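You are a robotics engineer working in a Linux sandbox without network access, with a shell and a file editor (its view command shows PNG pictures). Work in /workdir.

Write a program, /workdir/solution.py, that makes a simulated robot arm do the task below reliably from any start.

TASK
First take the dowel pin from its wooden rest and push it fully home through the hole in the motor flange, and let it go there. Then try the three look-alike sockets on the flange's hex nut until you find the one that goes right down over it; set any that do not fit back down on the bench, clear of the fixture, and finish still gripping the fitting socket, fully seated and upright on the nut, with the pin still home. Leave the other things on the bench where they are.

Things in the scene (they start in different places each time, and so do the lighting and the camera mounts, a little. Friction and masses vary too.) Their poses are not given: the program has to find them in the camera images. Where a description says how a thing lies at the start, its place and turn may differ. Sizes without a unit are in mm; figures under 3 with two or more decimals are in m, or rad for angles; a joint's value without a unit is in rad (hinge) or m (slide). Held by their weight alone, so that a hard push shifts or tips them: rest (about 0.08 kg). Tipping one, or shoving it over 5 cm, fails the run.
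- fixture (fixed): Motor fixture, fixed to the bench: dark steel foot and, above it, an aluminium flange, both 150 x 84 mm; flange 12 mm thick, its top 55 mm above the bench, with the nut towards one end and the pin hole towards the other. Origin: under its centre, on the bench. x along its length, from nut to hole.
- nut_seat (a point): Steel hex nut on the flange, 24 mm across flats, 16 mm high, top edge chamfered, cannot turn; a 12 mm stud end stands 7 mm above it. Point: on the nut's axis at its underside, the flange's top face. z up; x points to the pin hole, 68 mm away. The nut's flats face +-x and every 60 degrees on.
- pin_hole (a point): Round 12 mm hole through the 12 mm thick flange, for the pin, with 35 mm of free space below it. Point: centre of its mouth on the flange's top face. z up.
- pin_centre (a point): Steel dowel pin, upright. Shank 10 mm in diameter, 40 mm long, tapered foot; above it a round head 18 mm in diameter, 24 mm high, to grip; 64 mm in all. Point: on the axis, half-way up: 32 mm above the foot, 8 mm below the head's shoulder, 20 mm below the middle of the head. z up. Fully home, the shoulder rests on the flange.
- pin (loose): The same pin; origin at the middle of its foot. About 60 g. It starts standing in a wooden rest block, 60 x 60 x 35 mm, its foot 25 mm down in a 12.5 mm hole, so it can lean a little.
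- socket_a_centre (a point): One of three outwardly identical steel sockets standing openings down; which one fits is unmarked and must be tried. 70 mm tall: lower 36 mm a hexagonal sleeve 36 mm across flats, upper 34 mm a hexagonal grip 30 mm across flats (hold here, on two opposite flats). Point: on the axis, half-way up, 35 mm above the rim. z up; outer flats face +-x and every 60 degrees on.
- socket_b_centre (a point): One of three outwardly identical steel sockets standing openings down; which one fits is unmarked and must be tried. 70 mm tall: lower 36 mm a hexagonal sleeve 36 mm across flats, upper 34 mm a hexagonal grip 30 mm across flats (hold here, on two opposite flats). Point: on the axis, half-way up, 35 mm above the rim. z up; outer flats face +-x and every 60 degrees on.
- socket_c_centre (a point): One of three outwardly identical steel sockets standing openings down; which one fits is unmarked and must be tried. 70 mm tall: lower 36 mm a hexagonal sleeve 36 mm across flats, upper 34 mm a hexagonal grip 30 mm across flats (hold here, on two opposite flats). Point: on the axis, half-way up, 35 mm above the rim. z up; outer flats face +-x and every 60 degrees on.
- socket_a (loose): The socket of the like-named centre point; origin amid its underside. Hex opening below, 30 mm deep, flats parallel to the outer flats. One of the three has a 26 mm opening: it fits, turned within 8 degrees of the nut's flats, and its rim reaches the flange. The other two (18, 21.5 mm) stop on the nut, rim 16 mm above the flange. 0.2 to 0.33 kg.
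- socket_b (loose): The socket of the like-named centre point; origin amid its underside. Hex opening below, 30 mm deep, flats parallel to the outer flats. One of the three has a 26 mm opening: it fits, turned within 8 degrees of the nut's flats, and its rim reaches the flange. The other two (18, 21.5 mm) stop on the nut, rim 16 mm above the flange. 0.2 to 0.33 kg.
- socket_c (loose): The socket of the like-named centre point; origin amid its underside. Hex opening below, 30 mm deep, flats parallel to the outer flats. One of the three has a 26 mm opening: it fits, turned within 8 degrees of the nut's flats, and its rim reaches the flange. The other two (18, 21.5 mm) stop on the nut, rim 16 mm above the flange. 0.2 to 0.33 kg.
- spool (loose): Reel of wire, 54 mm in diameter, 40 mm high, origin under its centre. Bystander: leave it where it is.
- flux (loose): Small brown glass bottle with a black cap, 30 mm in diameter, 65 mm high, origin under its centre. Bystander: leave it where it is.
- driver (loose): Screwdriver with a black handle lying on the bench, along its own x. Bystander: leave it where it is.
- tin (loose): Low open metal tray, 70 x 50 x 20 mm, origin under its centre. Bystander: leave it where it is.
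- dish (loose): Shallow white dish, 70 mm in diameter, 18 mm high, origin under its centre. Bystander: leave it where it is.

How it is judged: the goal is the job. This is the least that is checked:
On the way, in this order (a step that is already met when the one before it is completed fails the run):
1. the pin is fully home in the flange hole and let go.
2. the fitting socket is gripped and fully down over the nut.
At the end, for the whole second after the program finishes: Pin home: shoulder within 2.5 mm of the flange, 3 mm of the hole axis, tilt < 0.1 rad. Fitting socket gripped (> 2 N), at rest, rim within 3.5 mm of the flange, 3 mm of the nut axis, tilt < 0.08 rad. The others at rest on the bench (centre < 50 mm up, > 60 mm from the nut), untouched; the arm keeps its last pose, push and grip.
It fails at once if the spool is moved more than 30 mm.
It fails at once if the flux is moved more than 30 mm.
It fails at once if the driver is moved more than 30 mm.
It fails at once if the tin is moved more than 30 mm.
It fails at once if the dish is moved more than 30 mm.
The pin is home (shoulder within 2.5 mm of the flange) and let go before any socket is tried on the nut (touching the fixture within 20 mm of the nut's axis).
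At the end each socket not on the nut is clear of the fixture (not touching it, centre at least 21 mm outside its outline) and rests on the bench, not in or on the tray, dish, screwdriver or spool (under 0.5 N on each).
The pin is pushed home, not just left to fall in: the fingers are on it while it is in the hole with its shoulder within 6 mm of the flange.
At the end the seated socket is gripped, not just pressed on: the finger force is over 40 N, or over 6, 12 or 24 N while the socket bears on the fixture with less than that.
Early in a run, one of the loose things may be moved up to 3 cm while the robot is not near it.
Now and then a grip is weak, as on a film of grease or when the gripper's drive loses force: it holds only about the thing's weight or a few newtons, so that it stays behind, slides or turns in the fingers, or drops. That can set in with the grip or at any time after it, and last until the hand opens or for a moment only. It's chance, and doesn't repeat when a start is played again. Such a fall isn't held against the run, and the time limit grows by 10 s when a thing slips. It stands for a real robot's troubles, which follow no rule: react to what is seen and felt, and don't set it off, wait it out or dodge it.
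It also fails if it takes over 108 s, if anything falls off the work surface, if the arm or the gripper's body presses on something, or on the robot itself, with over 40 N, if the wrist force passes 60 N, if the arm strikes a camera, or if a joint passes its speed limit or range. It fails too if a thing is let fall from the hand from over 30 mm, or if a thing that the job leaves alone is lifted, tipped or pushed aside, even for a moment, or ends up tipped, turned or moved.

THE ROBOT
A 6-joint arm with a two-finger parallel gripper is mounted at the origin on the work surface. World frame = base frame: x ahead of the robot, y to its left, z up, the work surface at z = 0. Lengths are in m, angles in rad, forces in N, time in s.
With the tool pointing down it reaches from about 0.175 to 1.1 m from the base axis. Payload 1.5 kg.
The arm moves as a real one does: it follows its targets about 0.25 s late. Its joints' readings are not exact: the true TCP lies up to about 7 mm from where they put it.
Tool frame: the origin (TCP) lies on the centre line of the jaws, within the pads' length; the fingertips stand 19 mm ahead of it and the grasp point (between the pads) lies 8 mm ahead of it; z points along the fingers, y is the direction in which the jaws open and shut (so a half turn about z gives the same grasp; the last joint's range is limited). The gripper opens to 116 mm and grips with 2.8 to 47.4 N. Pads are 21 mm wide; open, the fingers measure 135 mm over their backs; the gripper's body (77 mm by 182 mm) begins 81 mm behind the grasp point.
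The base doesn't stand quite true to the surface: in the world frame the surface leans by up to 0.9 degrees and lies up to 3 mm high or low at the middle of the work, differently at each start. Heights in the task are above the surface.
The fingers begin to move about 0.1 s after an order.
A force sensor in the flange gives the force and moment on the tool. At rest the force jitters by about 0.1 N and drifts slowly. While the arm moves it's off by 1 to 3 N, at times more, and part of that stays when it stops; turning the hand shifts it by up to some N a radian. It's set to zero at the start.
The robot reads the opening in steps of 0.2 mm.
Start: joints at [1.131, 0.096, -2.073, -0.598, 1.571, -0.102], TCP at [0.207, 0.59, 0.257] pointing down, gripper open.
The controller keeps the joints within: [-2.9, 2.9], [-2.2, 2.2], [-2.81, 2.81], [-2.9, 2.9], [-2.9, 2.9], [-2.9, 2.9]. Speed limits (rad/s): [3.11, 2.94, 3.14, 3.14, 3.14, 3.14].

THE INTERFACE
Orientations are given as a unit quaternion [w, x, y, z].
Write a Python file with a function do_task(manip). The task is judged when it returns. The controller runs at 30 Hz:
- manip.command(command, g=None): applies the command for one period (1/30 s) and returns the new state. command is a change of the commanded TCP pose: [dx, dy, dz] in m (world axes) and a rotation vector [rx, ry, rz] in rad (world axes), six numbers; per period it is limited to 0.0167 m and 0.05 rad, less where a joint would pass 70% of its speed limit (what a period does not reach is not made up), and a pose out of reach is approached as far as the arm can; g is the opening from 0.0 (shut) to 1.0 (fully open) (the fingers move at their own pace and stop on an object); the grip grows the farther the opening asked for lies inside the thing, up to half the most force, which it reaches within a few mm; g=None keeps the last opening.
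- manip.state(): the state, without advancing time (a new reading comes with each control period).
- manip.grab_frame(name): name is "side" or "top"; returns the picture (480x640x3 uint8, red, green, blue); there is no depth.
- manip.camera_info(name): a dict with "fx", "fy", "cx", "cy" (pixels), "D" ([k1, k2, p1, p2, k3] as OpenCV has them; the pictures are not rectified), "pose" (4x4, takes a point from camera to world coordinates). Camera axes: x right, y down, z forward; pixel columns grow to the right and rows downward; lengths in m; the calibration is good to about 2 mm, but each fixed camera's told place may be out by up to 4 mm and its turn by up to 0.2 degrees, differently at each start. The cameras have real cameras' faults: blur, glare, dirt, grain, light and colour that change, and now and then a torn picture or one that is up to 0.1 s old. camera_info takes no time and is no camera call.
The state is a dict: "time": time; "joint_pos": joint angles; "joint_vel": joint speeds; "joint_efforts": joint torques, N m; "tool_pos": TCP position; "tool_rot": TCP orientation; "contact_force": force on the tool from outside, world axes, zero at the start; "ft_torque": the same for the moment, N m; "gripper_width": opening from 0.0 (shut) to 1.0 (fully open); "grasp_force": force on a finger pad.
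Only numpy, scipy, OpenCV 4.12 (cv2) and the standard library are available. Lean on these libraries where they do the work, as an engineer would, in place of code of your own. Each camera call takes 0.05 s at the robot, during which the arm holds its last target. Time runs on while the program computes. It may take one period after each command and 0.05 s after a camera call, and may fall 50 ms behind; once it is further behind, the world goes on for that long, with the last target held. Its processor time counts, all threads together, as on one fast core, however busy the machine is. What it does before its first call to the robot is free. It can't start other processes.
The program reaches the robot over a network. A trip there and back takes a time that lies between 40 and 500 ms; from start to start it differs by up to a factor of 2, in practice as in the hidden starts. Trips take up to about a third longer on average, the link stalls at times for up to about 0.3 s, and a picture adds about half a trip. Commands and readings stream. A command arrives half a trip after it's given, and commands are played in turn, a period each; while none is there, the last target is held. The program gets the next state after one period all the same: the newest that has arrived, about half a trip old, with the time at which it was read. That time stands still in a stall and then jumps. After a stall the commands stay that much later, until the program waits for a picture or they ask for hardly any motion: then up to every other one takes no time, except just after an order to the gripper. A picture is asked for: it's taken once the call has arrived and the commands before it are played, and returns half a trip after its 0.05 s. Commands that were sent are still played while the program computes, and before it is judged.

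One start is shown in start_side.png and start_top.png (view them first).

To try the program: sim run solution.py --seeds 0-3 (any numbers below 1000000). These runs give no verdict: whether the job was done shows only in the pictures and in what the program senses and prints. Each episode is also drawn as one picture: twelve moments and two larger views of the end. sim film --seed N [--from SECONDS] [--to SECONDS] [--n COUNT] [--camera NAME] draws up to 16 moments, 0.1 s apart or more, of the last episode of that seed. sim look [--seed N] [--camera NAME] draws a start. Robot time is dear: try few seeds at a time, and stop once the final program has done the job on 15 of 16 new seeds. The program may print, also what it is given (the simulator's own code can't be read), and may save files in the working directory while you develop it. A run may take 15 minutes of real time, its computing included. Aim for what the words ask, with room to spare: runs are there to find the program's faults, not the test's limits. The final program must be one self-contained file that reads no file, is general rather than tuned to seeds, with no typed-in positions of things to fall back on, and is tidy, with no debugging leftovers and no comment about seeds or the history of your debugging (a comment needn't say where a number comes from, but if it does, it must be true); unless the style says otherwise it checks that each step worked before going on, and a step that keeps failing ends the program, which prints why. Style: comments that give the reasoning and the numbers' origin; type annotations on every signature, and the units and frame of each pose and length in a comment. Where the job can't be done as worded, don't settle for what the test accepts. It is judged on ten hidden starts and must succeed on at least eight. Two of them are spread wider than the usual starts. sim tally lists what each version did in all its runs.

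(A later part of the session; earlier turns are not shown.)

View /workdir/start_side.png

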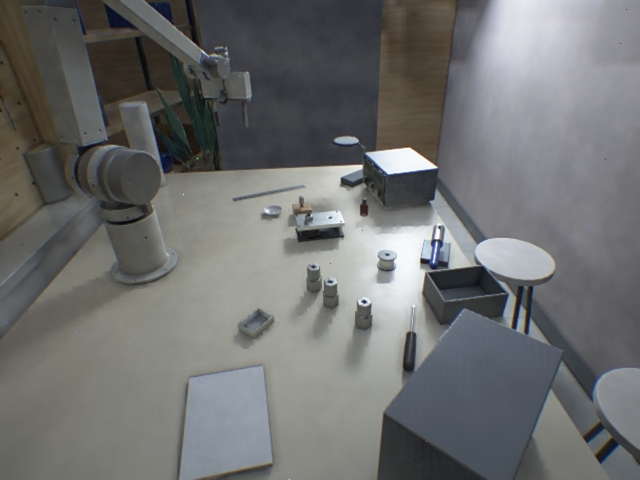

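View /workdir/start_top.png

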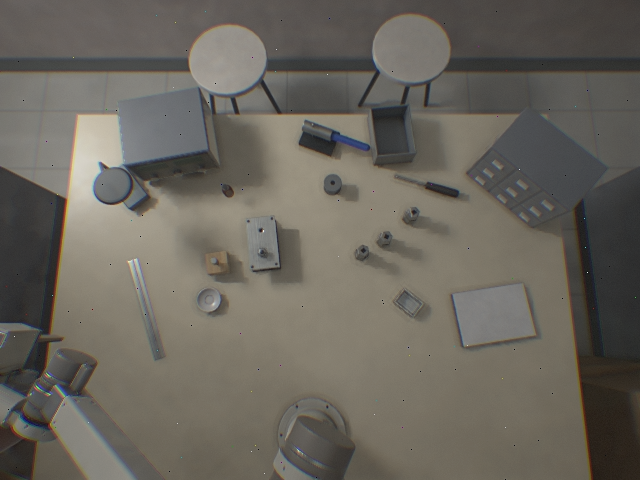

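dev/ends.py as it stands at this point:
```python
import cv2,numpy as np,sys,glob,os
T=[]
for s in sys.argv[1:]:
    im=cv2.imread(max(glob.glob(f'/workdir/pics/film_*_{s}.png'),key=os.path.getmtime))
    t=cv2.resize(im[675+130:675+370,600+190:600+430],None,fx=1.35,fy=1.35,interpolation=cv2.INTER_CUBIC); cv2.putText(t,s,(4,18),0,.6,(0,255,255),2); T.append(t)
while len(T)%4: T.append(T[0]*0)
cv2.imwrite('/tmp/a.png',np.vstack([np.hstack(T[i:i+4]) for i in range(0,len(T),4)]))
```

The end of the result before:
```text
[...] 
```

```bash
cd /workdir; sim run solution.py --seeds 330-333 | grep -v drawn
```

```text
seed 330: ran (77.11 s, 0.25 s of it while the program computed)
  peaks (forces smoothed over 0.04 s; joint_speed as a share of its limit): {'wrist_N': 29.87, 'joint_speed': 0.43}
  printed:
     17.2 s  the nut is felt [-4.  -4.  -6.6] mm from where it was seen
     36.8 s  the pin is home
     51.6 s  this socket does not fit
     75.6 s  the fitting socket is seated
seed 331: ran (56.66 s, 0.24 s of it while the program computed)
  peaks (forces smoothed over 0.04 s; joint_speed as a share of its limit): {'wrist_N': 35.14, 'joint_speed': 0.43}
  printed:
     16.8 s  the nut is felt [-3.5 -0.  -4.9] mm from where it was seen
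     35.2 s  the pin is home
     41.1 s  the grip turned weak
     55.2 s  the fitting socket is seated
seed 332: ran (89.04 s, 0.23 s of it while the program computed)
  peaks (forces smoothed over 0.04 s; joint_speed as a share of its limit): {'wrist_N': 18.62, 'joint_speed': 0.49}
  printed:
     16.7 s  the nut is felt [-3.  -1.2 -5. ] mm from where it was seen
     33.9 s  the pin is home
     47.9 s  this socket does not fit
     64.0 s  this socket does not fit
     87.6 s  the fitting socket is seated
seed 333: ran (50.27 s, 0.24 s of it while the program computed)
  peaks (forces smoothed over 0.04 s; joint_speed as a share of its limit): {'wrist_N': 16.47, 'joint_speed': 0.43}
  printed:
     14.9 s  the nut is felt [-2.   0.1 -0.1] mm from where it was seen
     30.9 s  the pin is home
     48.9 s  the fitting socket is seated
4 run
```

```bash
cd /workdir; sim run solution.py --seeds 334-337 | grep -v drawn; python3 dev/ends.py 330 331 332 333 334 335 336 337
```

View /tmp/a.png

```text
seed 334: ran (72.13 s, 0.24 s of it while the program computed)
  peaks (forces smoothed over 0.04 s; joint_speed as a share of its limit): {'wrist_N': 40.19, 'joint_speed': 0.43}
  printed:
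     16.0 s  the nut is felt [-5.7 -0.8 -5.9] mm from where it was seen
     33.5 s  the pin is home
     47.1 s  this socket does not fit
     70.7 s  the fitting socket is seated
seed 335: ran (47.98 s, 0.23 s of it while the program computed)
  peaks (forces smoothed over 0.04 s; joint_speed as a share of its limit): {'wrist_N': 35.42, 'joint_speed': 0.43}
  printed:
     15.1 s  the nut is felt [-4.1  4.1 -0.6] mm from where it was seen
     32.0 s  the pin is home
     46.5 s  the fitting socket is seated
seed 336: ran (83.63 s, 0.28 s of it while the program computed)
  peaks (forces smoothed over 0.04 s; joint_speed as a share of its limit): {'wrist_N': 29.14, 'joint_speed': 0.43}
  printed:
     19.0 s  the nut is felt [-1.3 -0.8 -6. ] mm from where it was seen
     44.1 s  the pin is home
     60.1 s  this socket does not fit
     82.1 s  the fitting socket is seated
seed 337: ran (50.38 s, 0.24 s of it while the program computed)
  peaks (forces smoothed over 0.04 s; joint_speed as a share of its limit): {'wrist_N': 29.85, 'joint_speed': 0.43}
  printed:
     16.2 s  the nut is felt [-4.  -1.  -6.5] mm from where it was seen
     32.1 s  the pin is home
     48.9 s  the fitting socket is seated
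4 run
```

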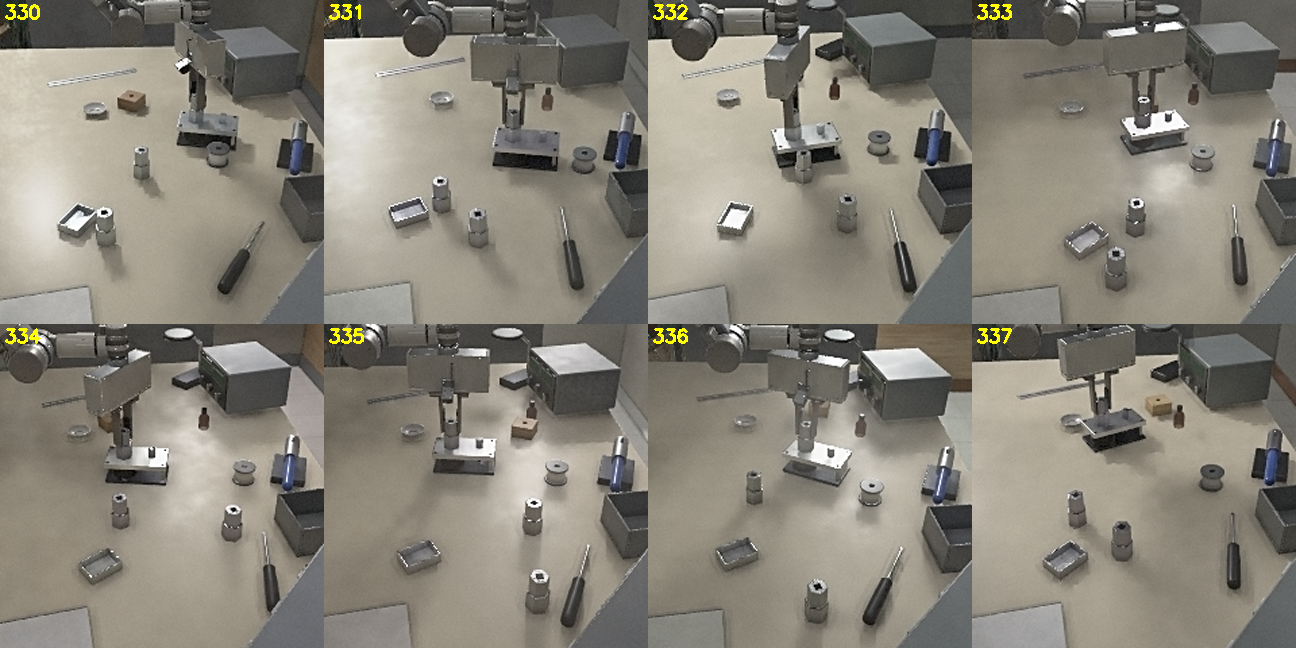

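```bash
cd /workdir; sim run solution.py --seeds 338-341 | grep -v drawn
```

```text
seed 338: ran (86.0 s, 0.24 s of it while the program computed)
  peaks (forces smoothed over 0.04 s; joint_speed as a share of its limit): {'wrist_N': 32.86, 'joint_speed': 0.5}
  printed:
     15.6 s  the nut is felt [-4.8  3.  -5.5] mm from where it was seen
     23.9 s  the grip faltered on the way
     33.4 s  the pin is home
     46.4 s  this socket does not fit
     64.3 s  this socket does not fit
     84.6 s  the fitting socket is seated
seed 339: ran (47.68 s, 0.26 s of it while the program computed)
  peaks (forces smoothed over 0.04 s; joint_speed as a share of its limit): {'wrist_N': 25.31, 'joint_speed': 0.43}
  printed:
     15.0 s  the nut is felt [ 1.7 -6.7 -6.7] mm from where it was seen
     31.1 s  the pin is home
     46.3 s  the fitting socket is seated
seed 340: ran (62.33 s, 0.25 s of it while the program computed)
  peaks (forces smoothed over 0.04 s; joint_speed as a share of its limit): {'wrist_N': 38.08, 'joint_speed': 0.47}
  printed:
     14.7 s  the nut is felt [-0.2 -3.9 -3.5] mm from where it was seen
     30.0 s  the pin is home
     42.0 s  this socket does not fit
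     60.9 s  the fitting socket is seated
seed 341: ran (56.48 s, 0.22 s of it while the program computed)
  peaks (forces smoothed over 0.04 s; joint_speed as a share of its limit): {'wrist_N': 23.54, 'joint_speed': 0.43}
  printed:
     16.5 s  the nut is felt [-6.3 -1.5 -3.6] mm from where it was seen
     25.5 s  the grip faltered on the way
     36.1 s  the pin is home
     55.0 s  the fitting socket is seated
4 run
```

```bash
cd /workdir; sim run solution.py --seeds 342-345 | grep -v drawn; python3 dev/ends.py 338 339 340 341 342 343 344 345; sim tally
```

View /tmp/a.png

```text
seed 342: ran (93.65 s, 0.22 s of it while the program computed)
  peaks (forces smoothed over 0.04 s; joint_speed as a share of its limit): {'wrist_N': 22.17, 'joint_speed': 0.45}
  printed:
     17.9 s  the nut is felt [ 0.7 -2.6 -5.7] mm from where it was seen
     35.4 s  the pin is home
     50.1 s  this socket does not fit
     69.4 s  this socket does not fit
     92.2 s  the fitting socket is seated
seed 343: ran (87.41 s, 0.26 s of it while the program computed)
  peaks (forces smoothed over 0.04 s; joint_speed as a share of its limit): {'wrist_N': 28.47, 'joint_speed': 0.43}
  printed:
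     16.4 s  the nut is felt [ 2.2 -1.9 -5. ] mm from where it was seen
     33.4 s  the pin is home
     46.4 s  this socket does not fit
     63.3 s  this socket does not fit
     86.0 s  the fitting socket is seated
seed 344: ran (93.82 s, 0.23 s of it while the program computed)
  peaks (forces smoothed over 0.04 s; joint_speed as a share of its limit): {'wrist_N': 35.0, 'joint_speed': 0.49}
  printed:
     15.0 s  the nut is felt [-4.4 -5.2 -3.2] mm from where it was seen
     32.7 s  the pin is home
     47.1 s  this socket does not fit
     67.4 s  this socket does not fit
     92.3 s  the fitting socket is seated
seed 345: ran (75.28 s, 0.23 s of it while the program computed)
  peaks (forces smoothed over 0.04 s; joint_speed as a share of its limit): {'wrist_N': 21.71, 'joint_speed': 0.46}
  printed:
     16.0 s  the nut is felt [-4.5 -6.  -7.4] mm from where it was seen
     33.3 s  the pin is home
     49.7 s  this socket does not fit
     73.8 s  the fitting socket is seated
4 run
versions 1-9: 47 runs
version 10, dev/logged.py: 4 runs, on seeds 100,102-104; peak wrist force 43 N, highest fall 0 mm, largest shift of a thing to be left alone 1 mm
version 11, dev/logged.py: 4 runs, on seeds 9,23,97,104; peak wrist force 34 N, highest fall 0 mm, largest shift of a thing to be left alone 0 mm
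version 12, dev/logged.py: 4 runs, on seeds 97,200-202; peak wrist force 29 N, highest fall 0 mm, largest shift of a thing to be left alone 1 mm
version 13, dev/injectA.py: 1 runs, on seeds 200; peak wrist force 29 N, highest fall 0 mm, largest shift of a thing to be left alone 0 mm
version 14, dev/injectB.py: 1 runs, on seeds 200; peak wrist force 31 N, highest fall 6 mm, largest shift of a thing to be left alone 0 mm
version 15, solution.py: 4 runs, on seeds 300-303; peak wrist force 38 N, highest fall 38 mm, largest shift of a thing to be left alone 1 mm
version 16, dev/injectC.py: 1 runs, on seeds 301; peak wrist force 41 N, highest fall 0 mm, largest shift of a thing to be left alone 0 mm
version 17, dev/injectC.py: 1 runs, on seeds 200; peak wrist force 32 N, highest fall 4 mm, largest shift of a thing to be left alone 0 mm
version 18, solution.py: 12 runs, on seeds 310-321; peak wrist force 38 N, highest fall 0 mm, largest shift of a thing to be left alone 2 mm
version 19, dev/injectD.py: 1 runs, on seeds 318; peak wrist force 18 N, highest fall 7 mm, largest shift of a thing to be left alone 1 mm
version 20, dev/injectD.py: 1 runs, on seeds 318; peak wrist force 27 N, highest fall 0 mm, largest shift of a thing to be left alone 0 mm
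version 21, solution.py as it stands: 16 runs, on seeds 330-345; peak wrist force 40 N, highest fall 0 mm, largest shift of a thing to be left alone 1 mm
```

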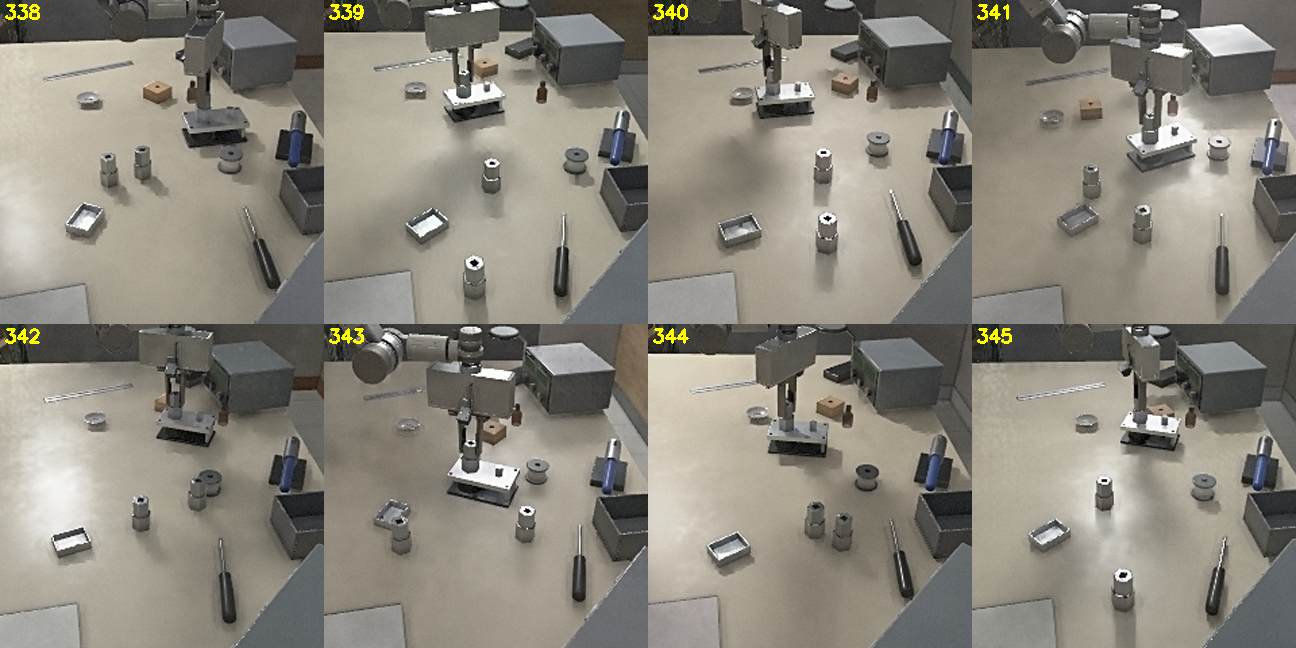

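```bash
cd /workdir; wc -l solution.py; grep -n -i "seed\b\|debug\|todo\|open(\|pickle\|print(" solution.py; grep -n "^import\|^from" solution.py; python3 - <<'E'
import ast
t=ast.parse(open('/workdir/solution.py').read())
print('unannotated:',[n.name for n in ast.walk(t) if isinstance(n,ast.FunctionDef) and (n.returns is None or any(x.annotation is None and x.arg!='self' for x in n.args.args+n.args.kwonlyargs))])
E
sed -n '/^# ---.* job$/,$p' solution.py | grep -n "#" | cut -c1-150
```

```text
1110 solution.py
624:        print(f"{self.arm.read('time'):5.1f} s  {message}")
1110:        print(f"Stopped: {failure}")
16:from __future__ import annotations
18:from dataclasses import dataclass
19:from typing import Any, Callable, Sequence
21:import cv2
22:import numpy as np
23:from scipy import ndimage, optimize
24:from scipy.spatial.transform import Rotation
unannotated: []
1:# --------------------------------------------------------------------- job
3:# Where the fingertips take hold (m): above the pin's shoulder, and above the socket's rim.
4:# Both leave room for the bench's lean, some 5 mm between the fixture and the parts.
6:# Openings (m) for coming down around a thing. They leave about 10 mm on each side of
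7:# the pin and a socket, and 14 mm at the nut, which has not been felt yet.
9:# Whatever hangs lowest travels at this height (m): the seated pin is the tallest thing
10:# in the way, at 79 mm, and rounded corners and sticking joints take the rest.
12:# Fingertips at this height (m, seen frame) are just above the sleeve of a socket that stands on
13:# top of the nut. A held socket that lets them get so low has therefore passed over the nut.
15:PRESS = 14.0  # N on a thing that is to go in; sliding in over a taper or chamfer takes much less
16:SOCKET_SCORE = 0.38  # in sample pictures sockets scored 0.44 and up, all else 0.34 at most
26:    pose: Pose                # where it last stood on the bench; yaw = a flat's normal
27:    sure: bool = True         # whether it can be trusted to stand there still
28:    home: Pose | None = None  # where it was first picked up; yaw = the tool's
39:        self.offset = np.zeros(3)  # arm frame less seen frame (m), felt at the nut
40:        self.zero = np.zeros(3)    # the force reading (N, world axes) with the load touching nothing
41:        self.fixture, picture = self.locate_fixture()                    # seen frame
42:        self.nut = self.fixture.xy + NUT_X * heading(self.fixture.yaw)   # m, seen frame
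43:        self.hole = self.nut + NUT_TO_HOLE * heading(self.fixture.yaw)   # m, seen frame
44:        self.clutter = find_clutter(self.camera, picture, self.fixture)  # m, seen frame
48:            socket.sure = False  # things may still be moved early in the run
60:    # ---- looking
90:        # Nearest first, so that a socket that was moved can't take its neighbour's name.
94:            # A socket is moved by 30 mm at most, but one that was dropped can be anywhere.
108:        aside = np.copysign(1.0, now)  # rad
112:    # ---- moving and gripping
137:            jaws = 0.031 * heading(yaws + np.pi / 2)  # m, the open fingers' middles
141:            # How deep (m) each point of clutter comes into the body, grown by 10 mm for errors of position.
144:            # A full quarter turn centres the thing best.
148:        # The last joint reaches 2.9 rad each way from about the thing's bearing; keep some in hand.
166:        # After a weak moment it may hang lower, by as much as the fingers overlapped it.
182:        # An upward reading means that the load has slid down in the hand and is touching already.
187:        # A thing held aslant also reads a little low, so the last try asks for less.
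211:        self.arm.faltered = True  # nothing is known of how deep it sits in the hand
250:                hop(dip)  # the hand lurches on as the friction lets go, and may have overshot
253:    # ---- the fixture
258:        # The jaws end up along the fixture, where the hand hides least from the camera.
261:        # Before that they close as nearly across the arm's reach as they can, which is quicker.
264:        # In trials the flange was felt up to about 7 mm below its stated height, and never above it.
275:        doubt = 0.0125  # m; camera and arm were found to disagree by up to 10 mm
295:        # The nut pushes the finger that touches it towards the side on which it stands.
300:        arm.step()  # sent at once, because the jaw goes on pressing until this order arrives
303:    # ---- the pin
307:        held = False  # whether it has been gripped afresh in the hole
327:        # From here the arm hides none of the sockets, and it needs a moment to settle anyway.
330:        # Jaws centre a thing only in the direction in which they close, so grip both ways.
334:        # An upright pin was measured to read 17.3 mm; more means that friction has locked it aslant.
339:        # Slowly, so that the light rest is not dragged along.
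345:        # The pin is least sure along the jaws, so turn them the way that the sweep goes.
347:        # The taper catches the hole from 3 mm away, but a pin gripped aslant can be 4 mm out.
354:        # The shoulder should not land above this height (m, arm frame), so that stretch may go faster.
357:        # The fingers end above the flange, so a pin that slides in them gives no firm stop.
363:    # ---- the sockets
368:        held = False  # whether one has been gripped afresh on the nut
384:                # This height suits a socket that is over the nut as well as one on top of it.
416:        # Closing just to the width over the corners centres it that way without turning it.
421:        # Pad friction can lock a socket askew. That shows as extra width, 0.3 mm a degree,
422:        # but not which way: try the same yaw again, then each side of it.
423:        square = SOCKET_FLATS - 0.0002  # m, the width read on a socket that lies square
457:        # The chamfer catches the opening from 2 mm away; sweep before calling it a misfit.
458:        # The last socket ought to fit, so it is worth a wider search.
467:            # In a weak grip it may be the fingers that are sliding, and about to strike the sleeve.
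470:        height = arm.tip[2] - self.offset[2]  # m, seen frame
472:            return False  # just where a socket on top of the nut stops the hand
473:        # One that stands on top may topple if let go, so first make sure that the nut is inside.
481:        arm.pose[2] = arm.tip[2]  # pressing is not needed for this
483:        # The nut was measured to hold back with 0.6 N m or more, friction on top of it with
484:        # 0.13 at most. A weak grip can't put up that much, but is prised open instead.
507:        arm.pose[2] = arm.tip[2] - 0.0005  # so that the hand does not creep up with it
515:            load = self.arm.read("contact_force", 4)[2] - self.zero[2]  # N
521:                self.arm.pose[2] += np.copysign(0.0004, load - 4)  # worth about 4 N
526:        # Rise by more than the fingers overlap it before going sideways, so that
527:        # a socket that stays behind on the nut is noticed, not swept off.
```

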